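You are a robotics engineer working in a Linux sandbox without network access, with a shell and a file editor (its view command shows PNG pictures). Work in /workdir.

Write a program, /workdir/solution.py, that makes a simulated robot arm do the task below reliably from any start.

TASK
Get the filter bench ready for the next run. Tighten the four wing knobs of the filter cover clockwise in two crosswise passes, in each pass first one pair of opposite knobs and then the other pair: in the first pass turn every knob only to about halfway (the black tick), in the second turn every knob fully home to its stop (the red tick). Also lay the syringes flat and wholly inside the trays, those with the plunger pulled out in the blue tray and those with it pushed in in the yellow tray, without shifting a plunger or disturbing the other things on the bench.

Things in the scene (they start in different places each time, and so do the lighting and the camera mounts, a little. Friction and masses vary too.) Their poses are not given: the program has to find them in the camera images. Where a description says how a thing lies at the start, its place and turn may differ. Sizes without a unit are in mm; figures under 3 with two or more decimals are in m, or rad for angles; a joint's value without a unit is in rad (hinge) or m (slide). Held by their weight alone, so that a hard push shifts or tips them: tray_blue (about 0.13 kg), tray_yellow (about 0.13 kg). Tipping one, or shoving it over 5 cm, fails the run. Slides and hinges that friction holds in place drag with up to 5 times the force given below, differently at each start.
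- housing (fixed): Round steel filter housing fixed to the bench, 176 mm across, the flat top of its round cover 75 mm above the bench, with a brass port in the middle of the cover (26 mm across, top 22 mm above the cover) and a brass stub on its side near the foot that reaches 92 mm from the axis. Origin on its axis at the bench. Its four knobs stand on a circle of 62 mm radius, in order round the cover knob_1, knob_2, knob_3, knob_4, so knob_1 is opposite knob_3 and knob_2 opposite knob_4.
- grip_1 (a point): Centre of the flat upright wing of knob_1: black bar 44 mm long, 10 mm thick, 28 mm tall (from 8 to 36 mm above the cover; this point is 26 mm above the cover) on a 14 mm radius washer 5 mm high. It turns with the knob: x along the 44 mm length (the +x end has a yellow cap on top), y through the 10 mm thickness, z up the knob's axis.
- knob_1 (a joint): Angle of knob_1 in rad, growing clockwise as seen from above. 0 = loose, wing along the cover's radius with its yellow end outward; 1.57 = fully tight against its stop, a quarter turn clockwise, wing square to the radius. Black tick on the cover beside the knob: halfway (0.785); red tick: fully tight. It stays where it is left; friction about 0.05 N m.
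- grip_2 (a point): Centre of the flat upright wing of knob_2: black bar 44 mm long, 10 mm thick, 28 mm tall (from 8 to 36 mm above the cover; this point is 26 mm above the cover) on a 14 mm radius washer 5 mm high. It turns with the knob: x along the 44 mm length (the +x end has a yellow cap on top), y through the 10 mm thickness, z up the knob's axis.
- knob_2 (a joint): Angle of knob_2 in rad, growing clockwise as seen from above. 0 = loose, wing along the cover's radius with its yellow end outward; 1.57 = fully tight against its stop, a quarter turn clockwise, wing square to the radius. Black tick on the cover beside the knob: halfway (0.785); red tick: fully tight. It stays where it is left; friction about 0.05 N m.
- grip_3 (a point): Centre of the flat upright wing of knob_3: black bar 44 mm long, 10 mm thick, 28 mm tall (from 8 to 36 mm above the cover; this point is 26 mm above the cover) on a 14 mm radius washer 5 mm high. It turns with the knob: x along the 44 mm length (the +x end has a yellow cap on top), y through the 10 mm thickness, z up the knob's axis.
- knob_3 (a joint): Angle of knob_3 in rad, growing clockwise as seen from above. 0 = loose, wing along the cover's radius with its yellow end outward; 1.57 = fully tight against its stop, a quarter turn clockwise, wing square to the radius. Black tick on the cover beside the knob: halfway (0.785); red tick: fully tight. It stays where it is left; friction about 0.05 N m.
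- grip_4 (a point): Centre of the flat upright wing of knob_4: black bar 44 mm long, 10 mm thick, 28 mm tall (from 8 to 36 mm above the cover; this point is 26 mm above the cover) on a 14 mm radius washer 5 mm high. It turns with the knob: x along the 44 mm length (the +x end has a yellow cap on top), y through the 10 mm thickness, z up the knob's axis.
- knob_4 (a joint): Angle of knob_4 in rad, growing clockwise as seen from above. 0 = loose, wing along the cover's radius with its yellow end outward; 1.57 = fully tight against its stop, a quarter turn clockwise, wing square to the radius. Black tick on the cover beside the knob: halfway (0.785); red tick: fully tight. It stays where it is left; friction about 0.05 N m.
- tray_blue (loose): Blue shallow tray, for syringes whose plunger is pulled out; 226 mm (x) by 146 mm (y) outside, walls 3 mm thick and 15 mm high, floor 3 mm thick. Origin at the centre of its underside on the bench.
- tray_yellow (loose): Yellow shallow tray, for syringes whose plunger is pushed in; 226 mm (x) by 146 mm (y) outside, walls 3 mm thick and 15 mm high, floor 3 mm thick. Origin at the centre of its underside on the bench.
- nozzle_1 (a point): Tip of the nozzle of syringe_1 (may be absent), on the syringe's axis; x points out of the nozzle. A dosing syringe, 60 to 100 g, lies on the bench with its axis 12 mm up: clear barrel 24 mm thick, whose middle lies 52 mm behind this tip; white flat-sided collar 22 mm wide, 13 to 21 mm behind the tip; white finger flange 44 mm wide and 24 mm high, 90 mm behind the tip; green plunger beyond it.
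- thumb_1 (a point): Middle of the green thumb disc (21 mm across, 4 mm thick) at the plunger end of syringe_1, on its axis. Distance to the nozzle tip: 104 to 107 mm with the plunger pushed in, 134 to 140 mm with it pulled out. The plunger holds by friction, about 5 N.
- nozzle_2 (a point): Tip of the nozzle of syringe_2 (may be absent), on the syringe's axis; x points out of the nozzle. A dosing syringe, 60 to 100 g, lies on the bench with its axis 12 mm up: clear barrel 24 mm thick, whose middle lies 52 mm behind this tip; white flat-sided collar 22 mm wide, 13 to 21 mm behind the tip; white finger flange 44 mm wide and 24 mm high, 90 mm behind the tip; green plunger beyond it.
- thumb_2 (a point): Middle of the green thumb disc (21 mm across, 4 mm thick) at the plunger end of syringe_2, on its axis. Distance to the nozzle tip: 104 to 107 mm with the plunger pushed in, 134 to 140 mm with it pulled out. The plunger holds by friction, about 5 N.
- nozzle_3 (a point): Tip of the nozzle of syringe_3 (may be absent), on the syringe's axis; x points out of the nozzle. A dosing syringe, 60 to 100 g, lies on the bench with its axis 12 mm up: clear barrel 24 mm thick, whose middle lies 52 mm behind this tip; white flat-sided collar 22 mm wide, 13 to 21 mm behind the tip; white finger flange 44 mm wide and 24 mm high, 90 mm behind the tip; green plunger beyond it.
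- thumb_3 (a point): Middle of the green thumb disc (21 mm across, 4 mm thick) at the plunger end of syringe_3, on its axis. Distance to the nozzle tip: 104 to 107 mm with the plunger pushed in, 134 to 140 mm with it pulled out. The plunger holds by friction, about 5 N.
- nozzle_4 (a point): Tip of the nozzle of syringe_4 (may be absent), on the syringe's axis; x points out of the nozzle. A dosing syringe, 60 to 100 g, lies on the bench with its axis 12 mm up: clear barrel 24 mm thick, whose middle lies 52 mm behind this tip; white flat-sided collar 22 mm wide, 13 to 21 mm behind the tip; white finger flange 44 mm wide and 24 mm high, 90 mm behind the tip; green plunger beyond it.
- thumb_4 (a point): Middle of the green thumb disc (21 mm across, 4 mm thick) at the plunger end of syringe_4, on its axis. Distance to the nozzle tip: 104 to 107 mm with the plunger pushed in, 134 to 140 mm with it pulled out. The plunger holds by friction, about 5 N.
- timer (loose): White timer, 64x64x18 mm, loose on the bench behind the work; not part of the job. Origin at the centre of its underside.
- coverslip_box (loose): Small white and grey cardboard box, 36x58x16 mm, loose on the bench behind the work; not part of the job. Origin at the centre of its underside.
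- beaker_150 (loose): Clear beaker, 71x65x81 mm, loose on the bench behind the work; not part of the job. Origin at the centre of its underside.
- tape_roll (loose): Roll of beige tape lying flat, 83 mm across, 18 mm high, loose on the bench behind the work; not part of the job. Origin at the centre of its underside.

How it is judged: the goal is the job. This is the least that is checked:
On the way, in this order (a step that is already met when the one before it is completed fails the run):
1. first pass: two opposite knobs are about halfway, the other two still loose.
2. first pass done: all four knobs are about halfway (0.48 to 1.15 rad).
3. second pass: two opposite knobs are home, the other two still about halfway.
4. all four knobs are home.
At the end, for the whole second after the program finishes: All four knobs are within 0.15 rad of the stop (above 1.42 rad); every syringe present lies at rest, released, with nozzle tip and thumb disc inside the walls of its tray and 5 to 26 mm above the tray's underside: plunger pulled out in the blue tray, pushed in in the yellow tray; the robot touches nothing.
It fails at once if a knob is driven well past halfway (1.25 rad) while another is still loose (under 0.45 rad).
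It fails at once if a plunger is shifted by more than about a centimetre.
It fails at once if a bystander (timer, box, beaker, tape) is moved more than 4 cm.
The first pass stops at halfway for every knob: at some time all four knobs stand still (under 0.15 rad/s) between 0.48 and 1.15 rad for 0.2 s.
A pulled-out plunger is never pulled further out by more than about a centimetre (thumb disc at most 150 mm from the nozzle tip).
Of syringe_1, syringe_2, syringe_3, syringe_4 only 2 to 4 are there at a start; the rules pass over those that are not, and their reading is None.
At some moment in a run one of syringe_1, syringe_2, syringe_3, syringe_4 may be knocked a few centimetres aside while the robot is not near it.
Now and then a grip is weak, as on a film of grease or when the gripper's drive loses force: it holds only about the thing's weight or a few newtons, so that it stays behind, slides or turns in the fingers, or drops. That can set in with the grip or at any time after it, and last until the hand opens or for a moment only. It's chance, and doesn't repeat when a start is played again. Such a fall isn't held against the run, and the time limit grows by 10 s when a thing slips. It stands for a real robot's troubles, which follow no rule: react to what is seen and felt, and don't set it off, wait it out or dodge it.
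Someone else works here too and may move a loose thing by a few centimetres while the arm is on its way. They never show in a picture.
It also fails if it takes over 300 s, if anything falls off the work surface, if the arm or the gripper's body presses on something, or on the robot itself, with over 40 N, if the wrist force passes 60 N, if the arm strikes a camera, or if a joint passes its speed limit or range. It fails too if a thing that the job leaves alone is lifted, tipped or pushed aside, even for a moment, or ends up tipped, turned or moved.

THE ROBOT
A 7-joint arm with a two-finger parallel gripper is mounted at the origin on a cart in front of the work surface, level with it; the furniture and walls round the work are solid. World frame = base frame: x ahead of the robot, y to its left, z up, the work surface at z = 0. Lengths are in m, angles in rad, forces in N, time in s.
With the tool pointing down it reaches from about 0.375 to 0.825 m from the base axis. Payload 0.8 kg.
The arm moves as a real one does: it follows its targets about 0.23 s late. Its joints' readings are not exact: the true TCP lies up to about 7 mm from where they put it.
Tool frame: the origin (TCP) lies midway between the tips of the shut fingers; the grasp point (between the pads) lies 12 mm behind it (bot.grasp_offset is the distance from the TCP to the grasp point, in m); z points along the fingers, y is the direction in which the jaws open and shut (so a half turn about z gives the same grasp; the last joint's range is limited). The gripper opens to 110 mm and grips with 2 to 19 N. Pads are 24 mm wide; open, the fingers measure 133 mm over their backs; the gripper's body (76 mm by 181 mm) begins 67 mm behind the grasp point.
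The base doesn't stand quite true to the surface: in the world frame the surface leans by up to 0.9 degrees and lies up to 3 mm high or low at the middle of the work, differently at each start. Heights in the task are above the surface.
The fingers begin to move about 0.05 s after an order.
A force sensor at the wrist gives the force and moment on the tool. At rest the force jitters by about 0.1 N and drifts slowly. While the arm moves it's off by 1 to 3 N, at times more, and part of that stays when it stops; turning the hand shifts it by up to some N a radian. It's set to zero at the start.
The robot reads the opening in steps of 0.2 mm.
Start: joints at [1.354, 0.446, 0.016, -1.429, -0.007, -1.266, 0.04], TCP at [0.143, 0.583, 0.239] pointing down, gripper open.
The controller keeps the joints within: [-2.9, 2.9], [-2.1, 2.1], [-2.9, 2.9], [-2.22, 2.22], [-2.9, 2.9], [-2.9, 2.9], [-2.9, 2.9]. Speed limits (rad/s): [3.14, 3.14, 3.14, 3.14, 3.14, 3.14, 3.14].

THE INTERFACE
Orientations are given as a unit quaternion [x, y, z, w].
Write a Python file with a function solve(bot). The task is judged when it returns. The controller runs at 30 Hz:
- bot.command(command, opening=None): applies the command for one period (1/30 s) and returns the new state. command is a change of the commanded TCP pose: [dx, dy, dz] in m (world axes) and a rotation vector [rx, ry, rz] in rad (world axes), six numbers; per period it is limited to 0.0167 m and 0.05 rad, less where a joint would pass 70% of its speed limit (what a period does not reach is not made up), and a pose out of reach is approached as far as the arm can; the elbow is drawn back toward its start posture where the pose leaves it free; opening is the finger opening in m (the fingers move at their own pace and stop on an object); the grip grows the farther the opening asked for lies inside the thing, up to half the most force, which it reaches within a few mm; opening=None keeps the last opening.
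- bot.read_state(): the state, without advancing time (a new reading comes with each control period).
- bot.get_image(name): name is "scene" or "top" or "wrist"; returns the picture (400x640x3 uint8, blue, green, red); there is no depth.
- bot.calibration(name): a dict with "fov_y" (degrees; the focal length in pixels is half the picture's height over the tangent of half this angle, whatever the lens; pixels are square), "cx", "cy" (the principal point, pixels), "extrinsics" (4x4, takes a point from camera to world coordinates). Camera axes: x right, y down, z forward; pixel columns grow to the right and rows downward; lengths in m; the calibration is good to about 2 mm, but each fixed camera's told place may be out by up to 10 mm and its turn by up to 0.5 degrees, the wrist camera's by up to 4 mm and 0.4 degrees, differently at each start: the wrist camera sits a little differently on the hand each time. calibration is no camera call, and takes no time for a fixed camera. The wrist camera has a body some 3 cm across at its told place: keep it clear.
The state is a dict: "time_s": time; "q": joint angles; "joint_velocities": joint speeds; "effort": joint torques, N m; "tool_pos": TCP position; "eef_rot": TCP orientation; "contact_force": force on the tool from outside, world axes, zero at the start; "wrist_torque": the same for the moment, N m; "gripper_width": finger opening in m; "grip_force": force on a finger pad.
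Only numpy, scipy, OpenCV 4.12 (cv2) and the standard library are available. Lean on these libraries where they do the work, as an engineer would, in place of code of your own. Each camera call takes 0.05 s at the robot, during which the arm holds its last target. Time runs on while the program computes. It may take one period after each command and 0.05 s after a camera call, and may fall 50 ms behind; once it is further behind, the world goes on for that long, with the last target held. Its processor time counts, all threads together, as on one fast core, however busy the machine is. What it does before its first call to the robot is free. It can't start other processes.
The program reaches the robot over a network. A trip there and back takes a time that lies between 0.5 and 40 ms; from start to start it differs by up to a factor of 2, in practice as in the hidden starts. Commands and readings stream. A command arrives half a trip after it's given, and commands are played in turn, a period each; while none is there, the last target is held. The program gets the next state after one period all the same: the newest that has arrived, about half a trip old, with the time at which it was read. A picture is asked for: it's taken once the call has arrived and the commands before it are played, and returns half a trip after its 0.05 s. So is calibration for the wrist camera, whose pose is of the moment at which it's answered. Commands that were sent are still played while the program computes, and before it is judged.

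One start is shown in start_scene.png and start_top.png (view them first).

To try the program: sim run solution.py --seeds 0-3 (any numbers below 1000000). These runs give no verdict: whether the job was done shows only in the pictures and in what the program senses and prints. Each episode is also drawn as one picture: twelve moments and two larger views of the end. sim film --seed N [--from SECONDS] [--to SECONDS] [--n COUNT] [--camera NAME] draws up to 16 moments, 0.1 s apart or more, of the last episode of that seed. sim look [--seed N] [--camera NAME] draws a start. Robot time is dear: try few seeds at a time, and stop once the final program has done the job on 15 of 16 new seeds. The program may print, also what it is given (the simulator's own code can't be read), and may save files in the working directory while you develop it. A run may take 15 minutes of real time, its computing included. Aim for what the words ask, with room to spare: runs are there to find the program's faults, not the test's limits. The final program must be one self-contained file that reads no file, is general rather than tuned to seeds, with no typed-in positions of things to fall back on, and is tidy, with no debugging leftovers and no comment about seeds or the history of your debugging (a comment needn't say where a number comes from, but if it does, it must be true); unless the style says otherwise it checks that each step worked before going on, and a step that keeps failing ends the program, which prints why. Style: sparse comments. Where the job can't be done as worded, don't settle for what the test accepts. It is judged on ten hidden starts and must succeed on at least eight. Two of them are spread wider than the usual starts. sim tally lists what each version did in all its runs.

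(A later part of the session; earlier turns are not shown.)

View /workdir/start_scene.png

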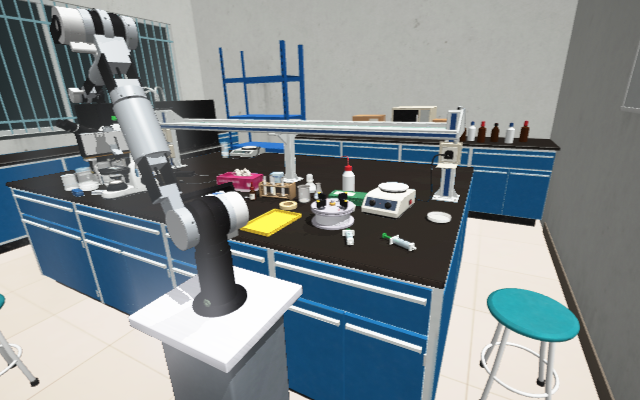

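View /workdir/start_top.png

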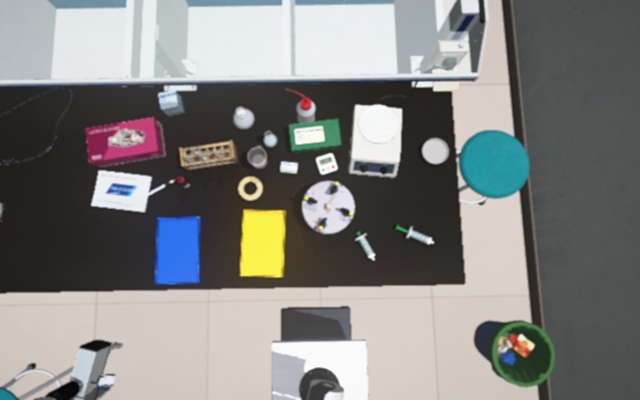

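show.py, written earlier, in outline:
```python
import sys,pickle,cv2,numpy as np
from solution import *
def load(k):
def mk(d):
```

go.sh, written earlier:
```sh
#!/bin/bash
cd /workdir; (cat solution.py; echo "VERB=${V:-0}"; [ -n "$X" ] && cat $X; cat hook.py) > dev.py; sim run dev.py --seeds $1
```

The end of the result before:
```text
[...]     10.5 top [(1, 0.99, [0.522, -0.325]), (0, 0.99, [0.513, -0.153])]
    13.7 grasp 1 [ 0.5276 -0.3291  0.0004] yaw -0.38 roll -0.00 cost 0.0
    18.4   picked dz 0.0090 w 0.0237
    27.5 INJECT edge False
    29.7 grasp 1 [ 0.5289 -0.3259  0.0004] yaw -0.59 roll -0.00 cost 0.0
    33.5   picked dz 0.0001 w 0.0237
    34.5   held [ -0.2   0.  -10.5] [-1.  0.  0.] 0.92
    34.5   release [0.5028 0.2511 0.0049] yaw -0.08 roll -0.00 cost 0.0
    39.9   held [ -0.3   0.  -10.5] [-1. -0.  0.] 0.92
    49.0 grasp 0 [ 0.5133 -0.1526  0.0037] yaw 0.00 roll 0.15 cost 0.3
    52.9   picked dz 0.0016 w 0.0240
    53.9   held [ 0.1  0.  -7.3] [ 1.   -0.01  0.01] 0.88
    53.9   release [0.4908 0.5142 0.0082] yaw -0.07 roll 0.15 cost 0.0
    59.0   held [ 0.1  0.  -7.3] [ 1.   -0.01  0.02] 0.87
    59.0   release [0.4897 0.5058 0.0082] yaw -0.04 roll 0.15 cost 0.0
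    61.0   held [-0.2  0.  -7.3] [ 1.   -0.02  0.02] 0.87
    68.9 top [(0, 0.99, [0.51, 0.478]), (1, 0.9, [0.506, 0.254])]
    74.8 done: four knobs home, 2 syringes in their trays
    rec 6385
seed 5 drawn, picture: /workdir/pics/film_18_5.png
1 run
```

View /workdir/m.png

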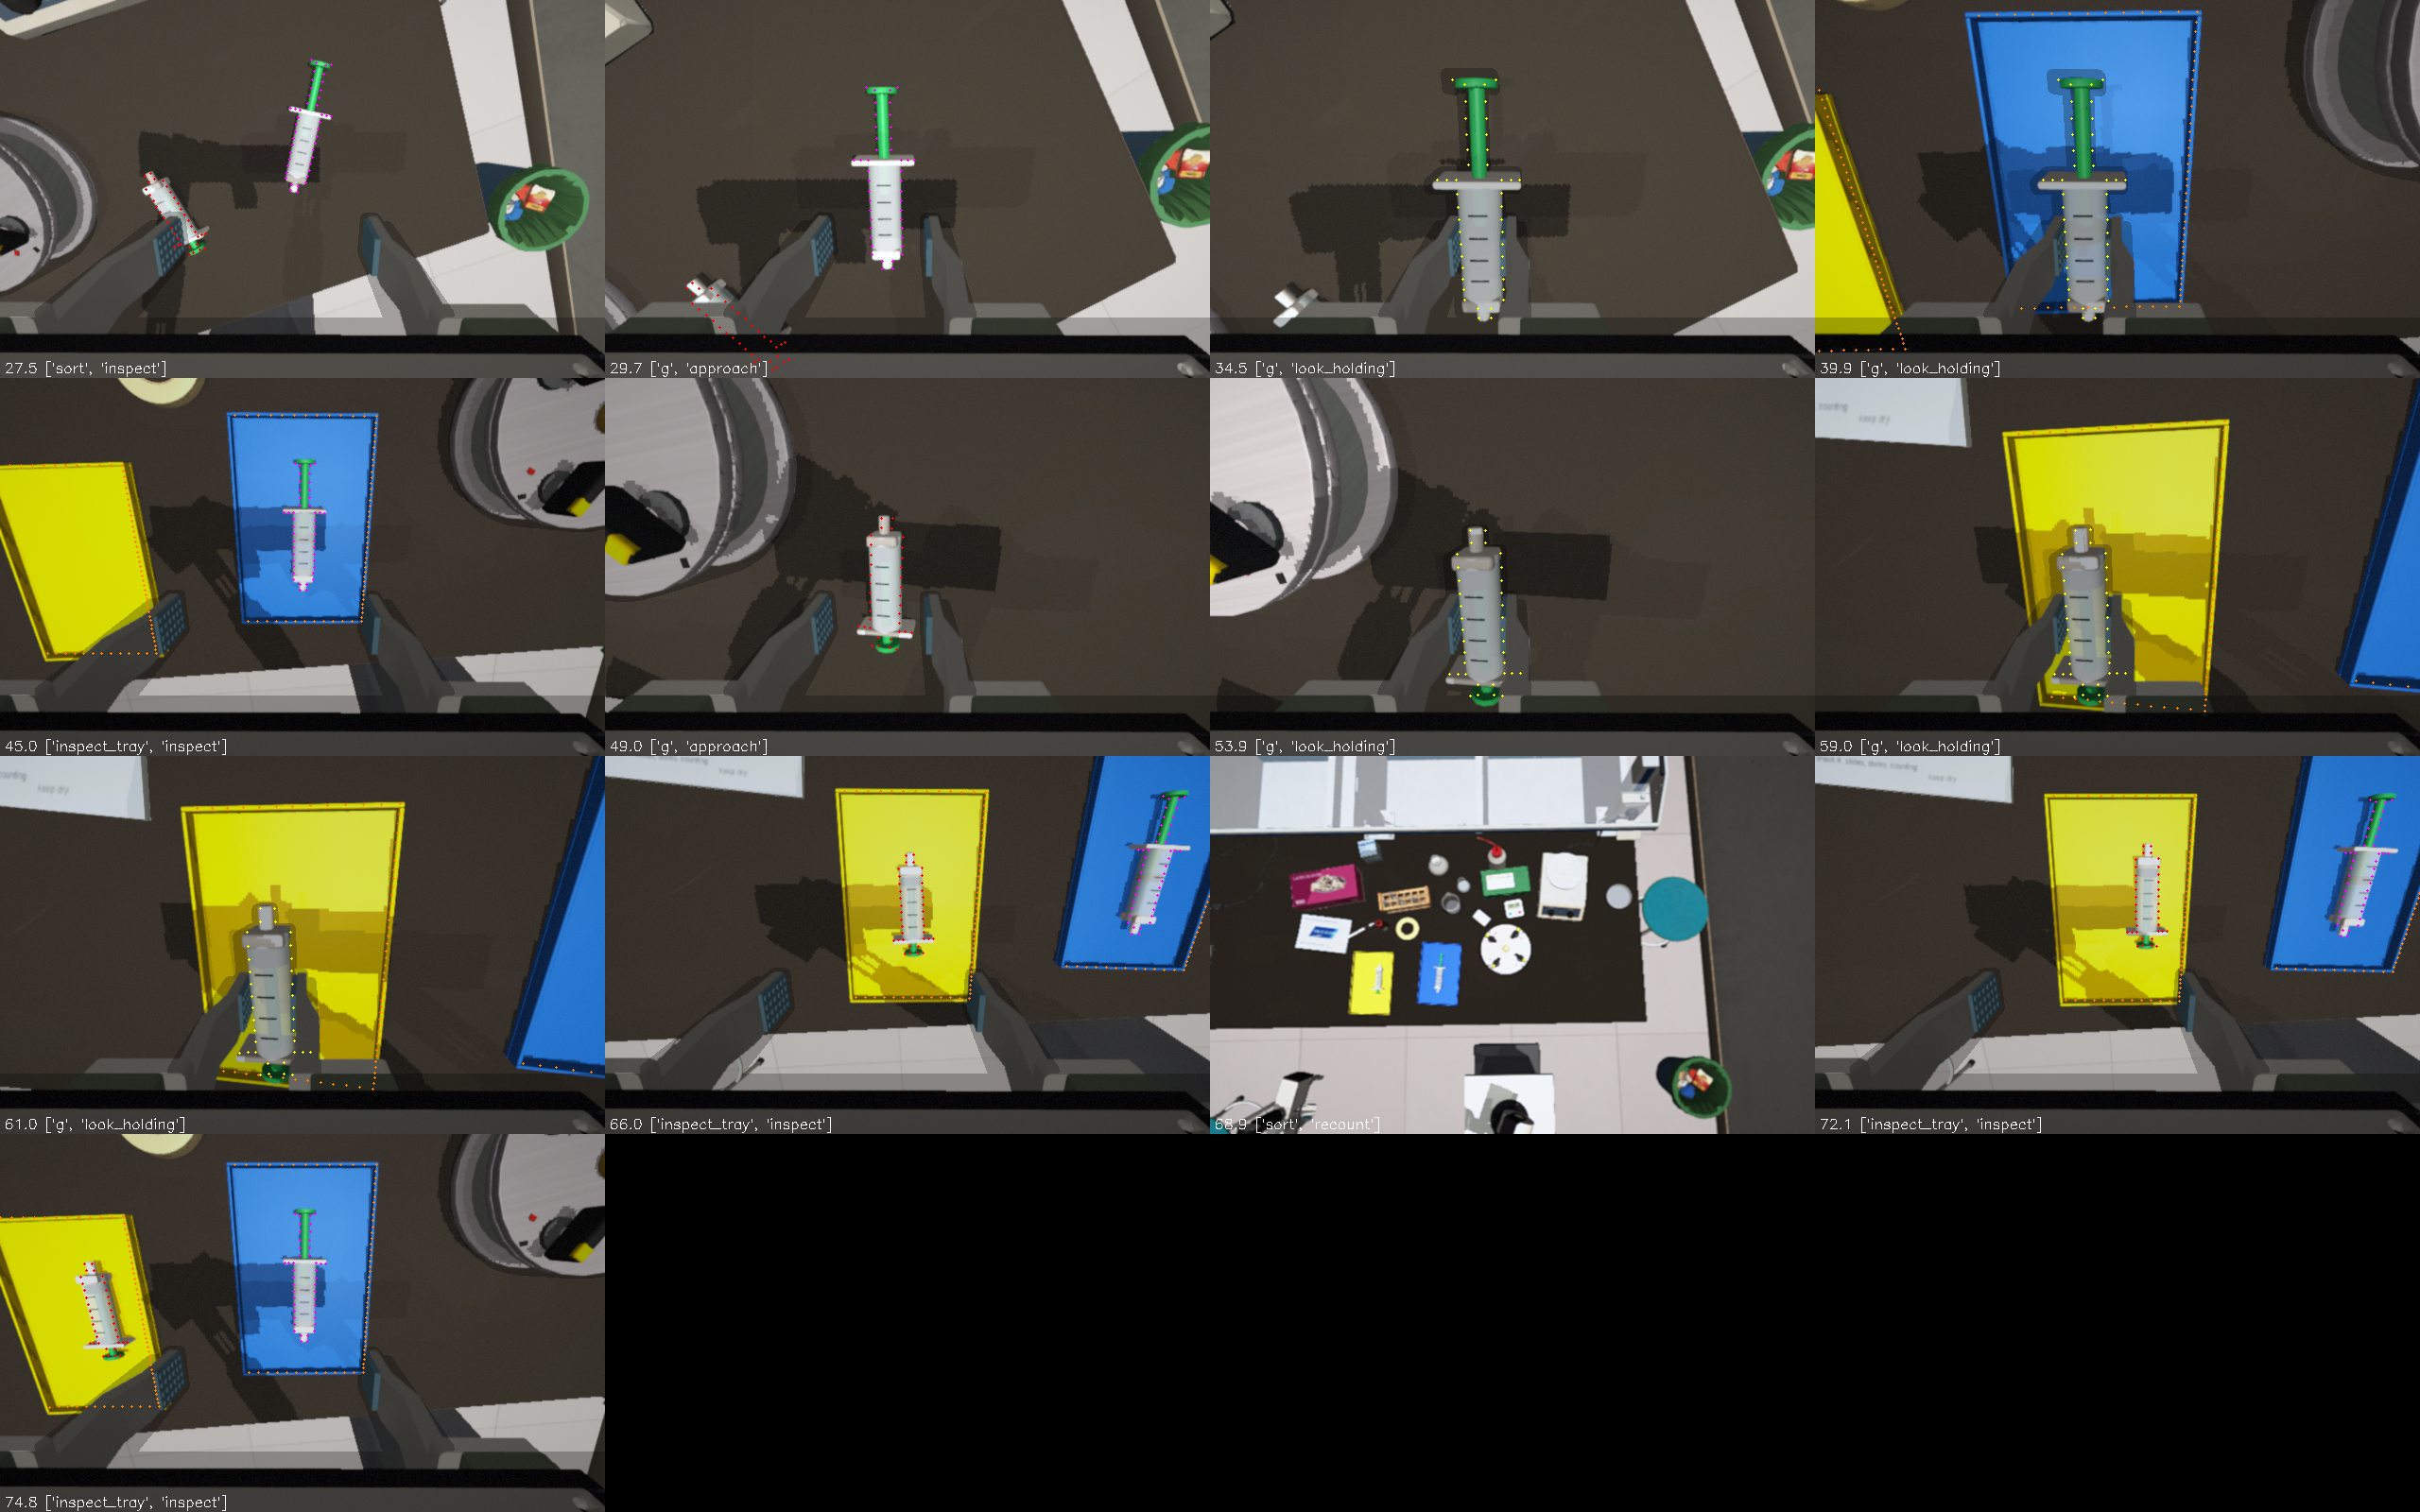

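```bash
cd /workdir; cat > x_wall.py <<'E'
def EXTRA(wrapm,pr,rec,box):
    Knobs.tighten=lambda s:None;Knobs.confirm=lambda s:None
    n=[0];ca=Sorter.carry
    def carry(s,held,topple):
        pr('carry topple',topple)
        if topple: n[0]=9
        if n[0]<4:
            n[0]+=1;t=s.trays[held.out];s.arm.travel(at_height(t.world([0,.07,0]),.16),t.yaw,0.,.16)
            pr('INJECT');s.arm.opening=.034;s.arm.wait(.6)
        return ca(s,held,topple)
    Sorter.carry=carry
E
X=x_wall.py ./go.sh 31 | tee o.txt; python3 show.py $(awk '/ rec /{print $2}' o.txt) 15 300
```

```text
seed 31: ran (149.24 s, 1.82 s of it while the program computed)
  peaks (forces smoothed over 0.04 s; joint_speed as a share of its limit): {'wrist_N': 11.6, 'joint_speed': 0.45}; upsets: ['syringe_1 was moved 18 mm at 11.6 s', 'syringe_4 knocked at 39.3 s']
  printed:
    10.5 cal [-0.0039  0.0009  0.0003  0.0016 -0.0033 -0.0003] [ 0.5407 -0.0311  0.0775] [0.1386 0.1352 0.1087 0.1071]
    10.5 top [(0, 0.99, [0.413, -0.393]), (1, 0.99, [0.468, -0.248]), (1, 0.99, [0.543, -0.287]), (0, 0.99, [0.62, -0.234])]
    14.8 grasp 0 [ 0.4195 -0.3976  0.0025] yaw -0.75 roll -0.00 cost 0.0
    18.7 carry topple False
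    23.6 INJECT
    23.7 the syringe slipped out of the fingers
    30.9 grasp 1 [ 0.4698 -0.232   0.0025] yaw 1.02 roll -0.00 cost 0.0
    34.8 carry topple False
    39.0 INJECT
    39.2 the syringe slipped out of the fingers
    45.6 grasp 1 [ 0.5437 -0.2885  0.0025] yaw 1.06 roll -0.00 cost 0.0
    49.3 carry topple False
    49.7 the syringe slipped out of the fingers
    56.4 grasp 0 [0.486  0.2971 0.0025] yaw -0.20 roll -0.00 cost 0.0
    59.9 carry topple False
    61.8 INJECT
    62.0 the syringe slipped out of the fingers
    67.6 grasp 1 [0.4578 0.5704 0.0025] yaw 1.42 roll -0.00 cost 0.0
    71.9 carry topple False
    87.5 grasp 1 [ 0.5393 -0.287   0.0025] yaw 1.04 roll -0.00 cost 0.0
    91.2 carry topple False
    104.9 grasp 0 [0.4824 0.2988 0.0025] yaw -0.02 roll -0.00 cost 0.0
    108.4 carry topple False
    121.9 grasp 0 [ 0.6447 -0.2258  0.0057] yaw -0.79 roll 0.15 cost 1.5
    126.3 carry topple False
    141.2 top [(0, 1.0, [0.507, 0.204]), (0, 0.98, [0.512, 0.144]), (1, 0.88, [0.542, 0.439])]
    147.3 done: four knobs home, 4 syringes in their trays
    rec 2966
seed 31 drawn, picture: /workdir/pics/film_19_31.png
1 run
```

```bash
cd /workdir; python3 - <<'E'
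from show import *
np.set_printoptions(precision=1,suppress=True,linewidth=200)
L=np.array(load('2966')['log']);s=L[(L[:,0]>49)&(L[:,0]<49.9)][::2];print(s[:,16],s[:,15]*1e3,s[:,8]*1e3)
E
cat > x_edge.py <<'E'
def EXTRA(wrapm,pr,rec,box):
    Knobs.tighten=lambda s:None;Knobs.confirm=lambda s:None
    real=globals()['stands_on_edge']
    globals()['stands_on_edge']=lambda v,y: True if y.mid[1]<-.1 else real(v,y)
E
V=1 X=x_edge.py ./go.sh 9 | tee o.txt; python3 show.py $(awk '/ rec /{print $2}' o.txt) 12 300
```

View /workdir/m.png

```text
[3.3 3.  2.  1.  9.6 9.6 3.7 2.2 2.2 2.2 2.1 0.  0. ] [33.9 34.1 32.4 25.2 23.9 23.9 23.9 23.9 23.9 23.9 19.9  2.7  0.7] [ 2.6  2.6  2.6  2.6  2.6  2.6  2.7  3.1  5.2 10.3 19.  38.9 53.9]
seed 9: ran (65.89 s, 0.37 s of it while the program computed)
  peaks (forces smoothed over 0.04 s; joint_speed as a share of its limit): {'wrist_N': 9.7, 'joint_speed': 0.53}; upsets: ['tray_blue was moved 22 mm at 23.0 s', 'syringe_4 knocked at 56.1 s']
  printed:
    10.8 cal [-0.002  -0.0003 -0.0001  0.0017 -0.0027 -0.0005] [ 0.5383 -0.0983  0.0797] [0.1584 0.0816 0.2273 0.1104]
    10.8 top [(0, 0.99, [0.634, -0.285]), (1, 0.99, [0.48, -0.291])]
    15.9 grasp 1 [ 0.4798 -0.2866  0.0128] yaw -0.17 roll 0.37 cost 0.0
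    19.4   picked dz 0.0041 w 0.0237
    20.4   held [ 1.6  0.  -2.7] [-1.    0.01  0.  ] 0.93
    20.4   release [0.5355 0.294  0.0172] yaw 0.06 roll -0.44 cost 0.0
    25.6   held [ 3.1  0.  -2.7] [-1.   -0.   -0.01] 0.94
    25.6   release [0.5121 0.2876 0.0172] yaw 0.07 roll -0.44 cost 0.0
    28.4   held [ 4.6  0.  -2.7] [-1.   -0.   -0.03] 0.95
    38.6 grasp 0 [ 0.6391 -0.2806  0.0128] yaw -1.21 roll 0.37 cost 0.0
    43.1   picked dz 0.0033 w 0.0237
    44.1   held [-3.   0.  -2.7] [ 1.   -0.    0.03] 0.85
    44.1   release [0.5057 0.4606 0.0172] yaw -0.06 roll -0.44 cost 0.0
    50.0   held [-3.8  0.  -2.7] [ 1.   -0.02  0.03] 0.85
    58.4 top [(0, 0.98, [0.471, 0.486]), (1, 0.93, [0.522, 0.28])]
    64.1 done: four knobs home, 2 syringes in their trays
    rec 3047
seed 9 drawn, picture: /workdir/pics/film_20_9.png
1 run
```

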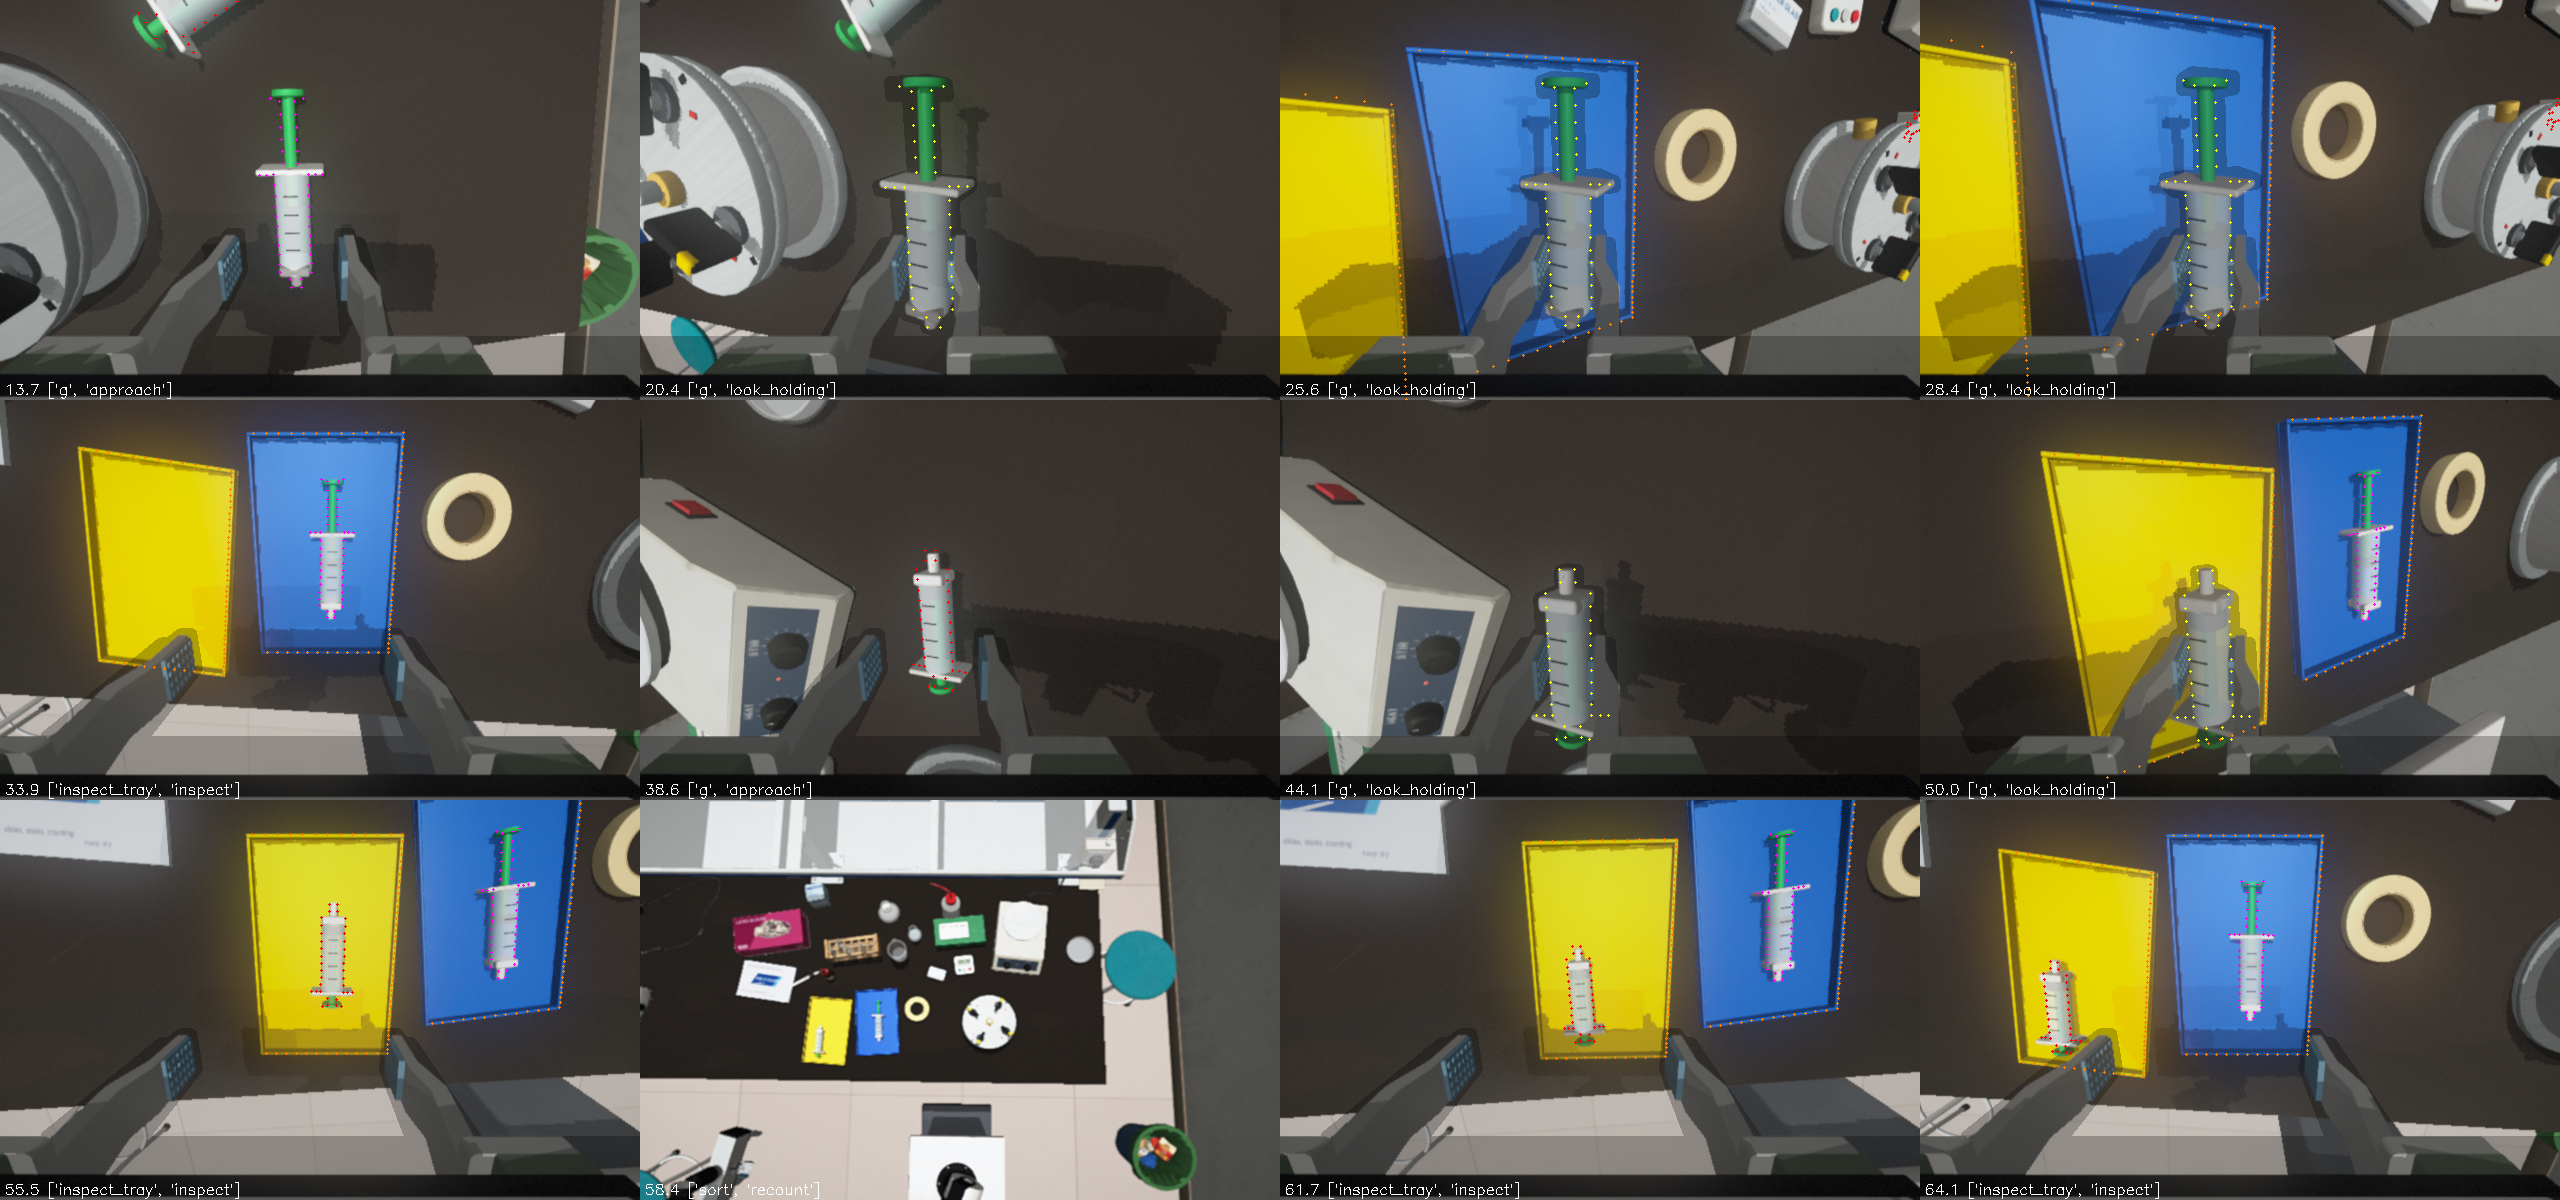

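```bash
cd /workdir; python3 -m pyflakes solution.py 2>&1 | head; awk 'length>120{print FNR": "length}' solution.py; sed -n 1,40p solution.py; md5sum solution.py; sim run solution.py --seeds 1001-1004
```

```text
"""Tighten the filter cover's knobs in two crosswise passes and sort the syringes into the trays."""
from dataclasses import dataclass
from itertools import combinations, product

import cv2
import numpy as np
from scipy.optimize import least_squares
from scipy.spatial.transform import Rotation

cv2.setNumThreads(1)

RATE = 30
UP = np.array([0.0, 0.0, 1.0])
REACH = (0.39, 0.815)
WRIST_BACK = 0.33
KEEP_OUT_R = 0.49
WRIST_RANGE = 2.55
TRAVEL_Z, SURVEY_Z = 0.14, 0.16
TIME_BUDGET = 278.0

COVER_Z, COVER_R, KNOB_R, WING_TOP = 0.075, 0.088, 0.062, 0.036
RED_TICK = KNOB_R - 0.0271j
HALFWAY, HOME, PAST_STOP = 0.785, 1.57, 0.08
TRAY_HALF, TRAY_WALL, TRAY_RIM = np.array([0.113, 0.073]), 0.003, 0.015
BARREL_R, BARREL_MID = 0.012, 0.052
LENGTH = {False: 0.107, True: 0.140}
COLOUR = {False: "yellow", True: "blue"}
TOPPLE_ROLL = 0.37
JAW_KNOB, JAW_BARREL, JAW_FLANGE, JAW_LOOK = 0.036, 0.034, 0.022, 0.056


class Failure(Exception):
    """A step that cannot be completed."""


class Retry(Exception):
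    """A step that went wrong but can be tried again."""


# ---------------------------------------------------------------- geometry
f4414f3e4e6f37925003912225588a77  solution.py
seed 1001: ran (136.35 s, 0.34 s of it while the program computed)
  peaks (forces smoothed over 0.04 s; joint_speed as a share of its limit): {'wrist_N': 18.94, 'joint_speed': 0.44}; upsets: ['syringe_1 was moved 31 mm at 21.0 s', 'syringe_1 knocked at 61.6 s']
  printed:
    knob 1: 0.83 rad, wanted 0.79
    knob 3: 0.80 rad, wanted 0.79
    knob 2: 0.76 rad, wanted 0.79
    knob 4: 0.78 rad, wanted 0.79
    knob 1: 1.64 rad, wanted 1.57
    knob 3: 1.61 rad, wanted 1.57
    knob 2: 1.63 rad, wanted 1.57
    knob 4: 1.60 rad, wanted 1.57
    done: four knobs home, 2 syringes in their trays
seed 1002: ran (171.09 s, 1.08 s of it while the program computed)
  peaks (forces smoothed over 0.04 s; joint_speed as a share of its limit): {'wrist_N': 9.93, 'joint_speed': 0.56}; upsets: ['syringe_1 knocked at 53.4 s']
  printed:
    knob 1: 0.79 rad, wanted 0.79
    knob 3: 0.81 rad, wanted 0.79
    knob 2: 0.77 rad, wanted 0.79
    knob 4: 0.80 rad, wanted 0.79
    knob 1: 1.61 rad, wanted 1.57
    knob 3: 1.59 rad, wanted 1.57
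    knob 2: 1.64 rad, wanted 1.57
    knob 4: 1.62 rad, wanted 1.57
    done: four knobs home, 4 syringes in their trays
seed 1003: ran (191.03 s, 2.38 s of it while the program computed)
  peaks (forces smoothed over 0.04 s; joint_speed as a share of its limit): {'wrist_N': 9.97, 'joint_speed': 0.49}; upsets: ['syringe_3 knocked at 11.2 s', 'syringe_1 was moved 34 mm at 19.4 s']
  printed:
    knob 1: 0.79 rad, wanted 0.79
    knob 3: 0.79 rad, wanted 0.79
    knob 2: 0.77 rad, wanted 0.79
    knob 4: 0.81 rad, wanted 0.79
    knob 1: 1.57 rad, wanted 1.57
    knob 3: 1.57 rad, wanted 1.57
    knob 2: 1.55 rad, wanted 1.57
    knob 4: 1.59 rad, wanted 1.57
    the syringe slipped out of the fingers
    the syringe slipped out of the fingers
    done: four knobs home, 3 syringes in their trays
seed 1004: ran (157.37 s, 0.73 s of it while the program computed)
  peaks (forces smoothed over 0.04 s; joint_speed as a share of its limit): {'wrist_N': 11.86, 'joint_speed': 0.5}; upsets: ['syringe_3 knocked at 10.4 s', 'syringe_1 was moved 32 mm at 79.4 s']
  printed:
    knob 1: 0.80 rad, wanted 0.79
    knob 3: 0.79 rad, wanted 0.79
    knob 2: 0.76 rad, wanted 0.79
    knob 4: 0.78 rad, wanted 0.79
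    knob 1: 1.64 rad, wanted 1.57
    knob 3: 1.62 rad, wanted 1.57
    knob 2: 1.62 rad, wanted 1.57
    knob 4: 1.60 rad, wanted 1.57
    done: four knobs home, 3 syringes in their trays
seed 1001 drawn, picture: /workdir/pics/film_24_1001.png
seed 1002 drawn, picture: /workdir/pics/film_24_1002.png
seed 1003 drawn, picture: /workdir/pics/film_24_1003.png
seed 1004 drawn, picture: /workdir/pics/film_24_1004.png
4 run
```

View /workdir/pics/film_24_1003.png

```bash
cd /workdir; sim film --seed 1003 --from 78 --to 190 --n 16 --camera wrist
```

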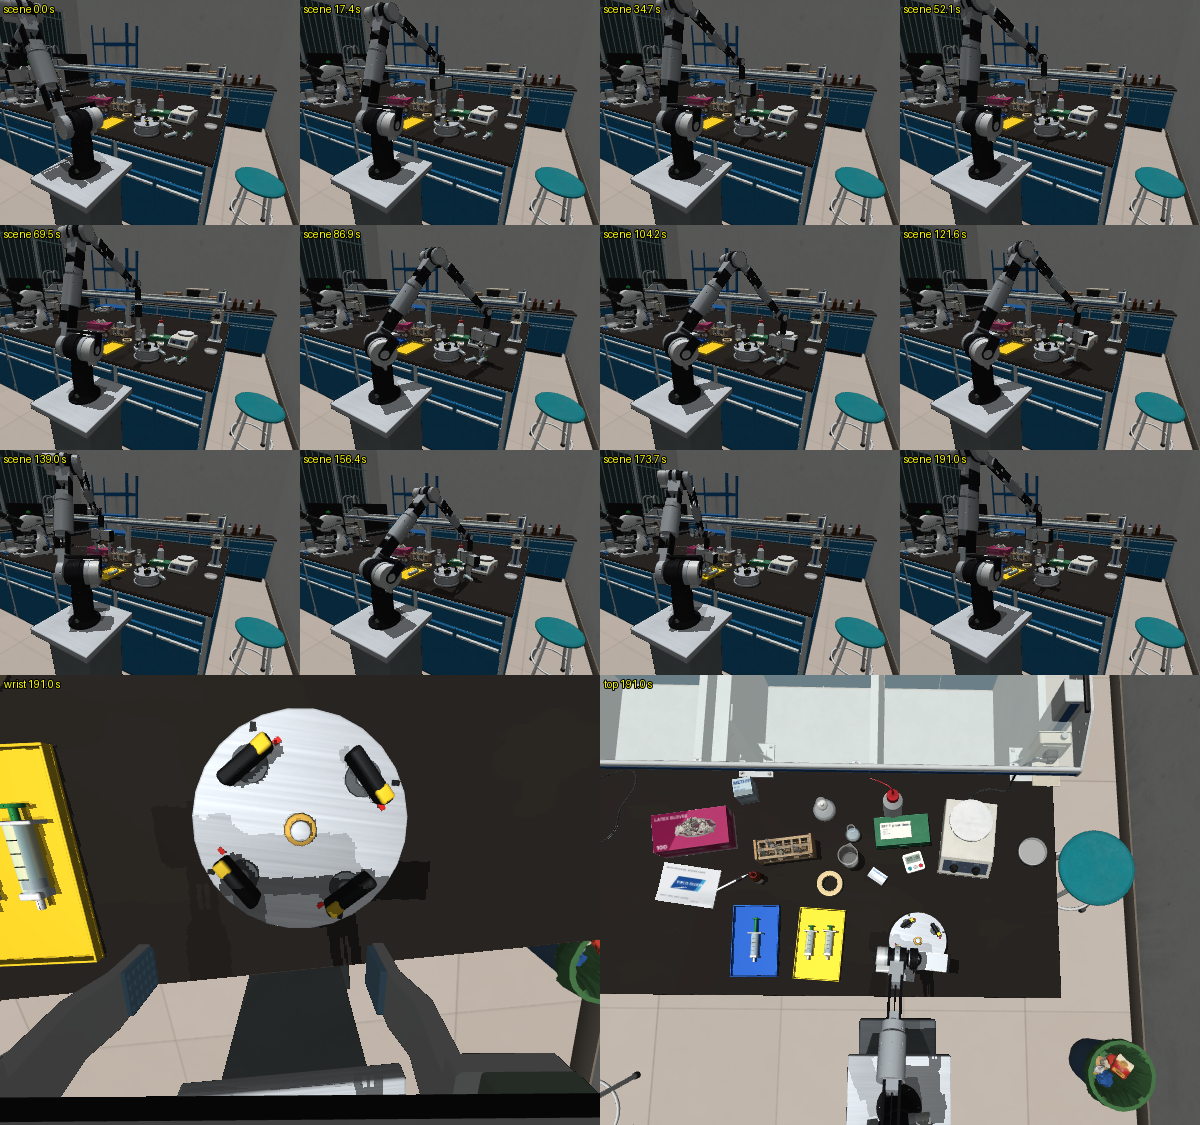

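```text
picture: /workdir/pics/part_4_1003.png
```

View /workdir/pics/part_4_1003.png

```bash
cd /workdir; sim film --seed 1003 --from 81 --to 111 --n 16 --camera wrist
```

View /workdir/pics/part_5_1003.png

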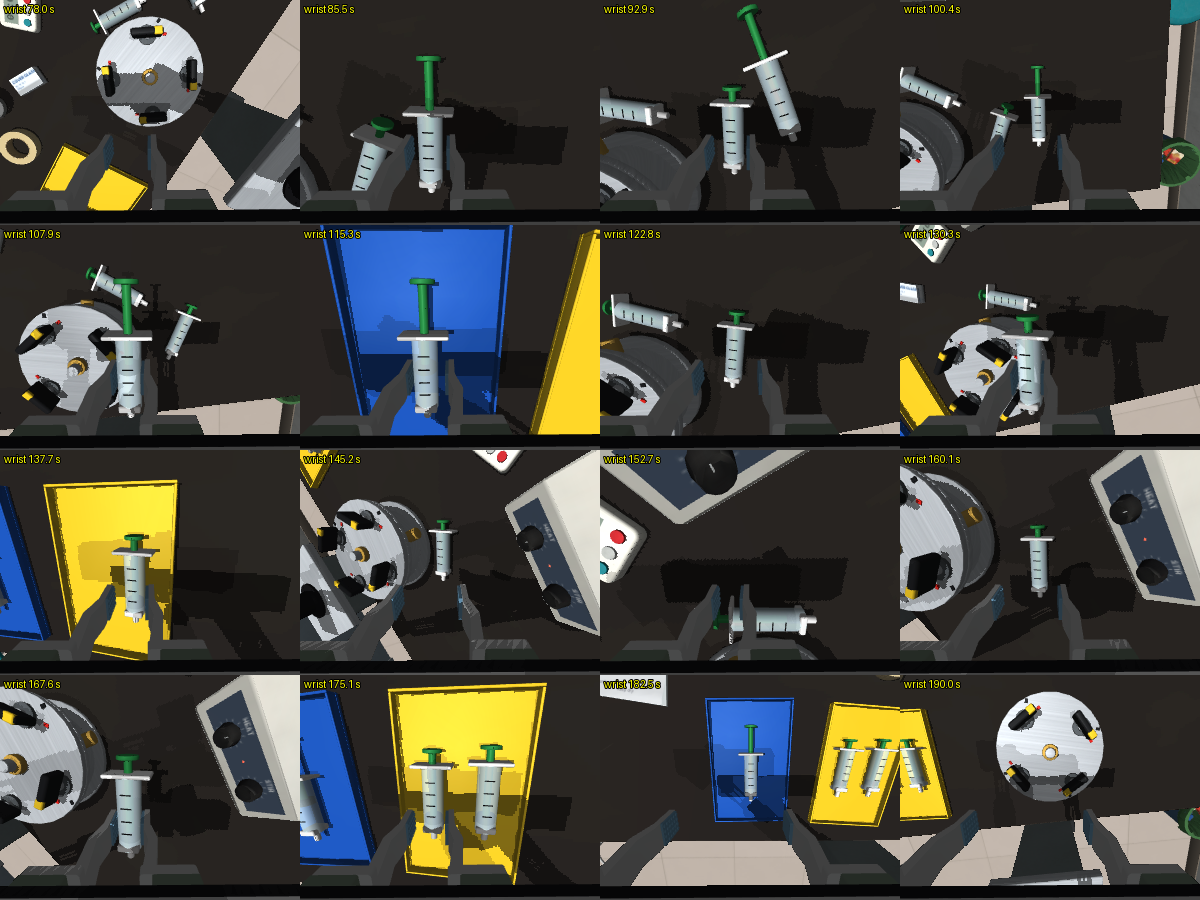

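```text
picture: /workdir/pics/part_5_1003.png
```

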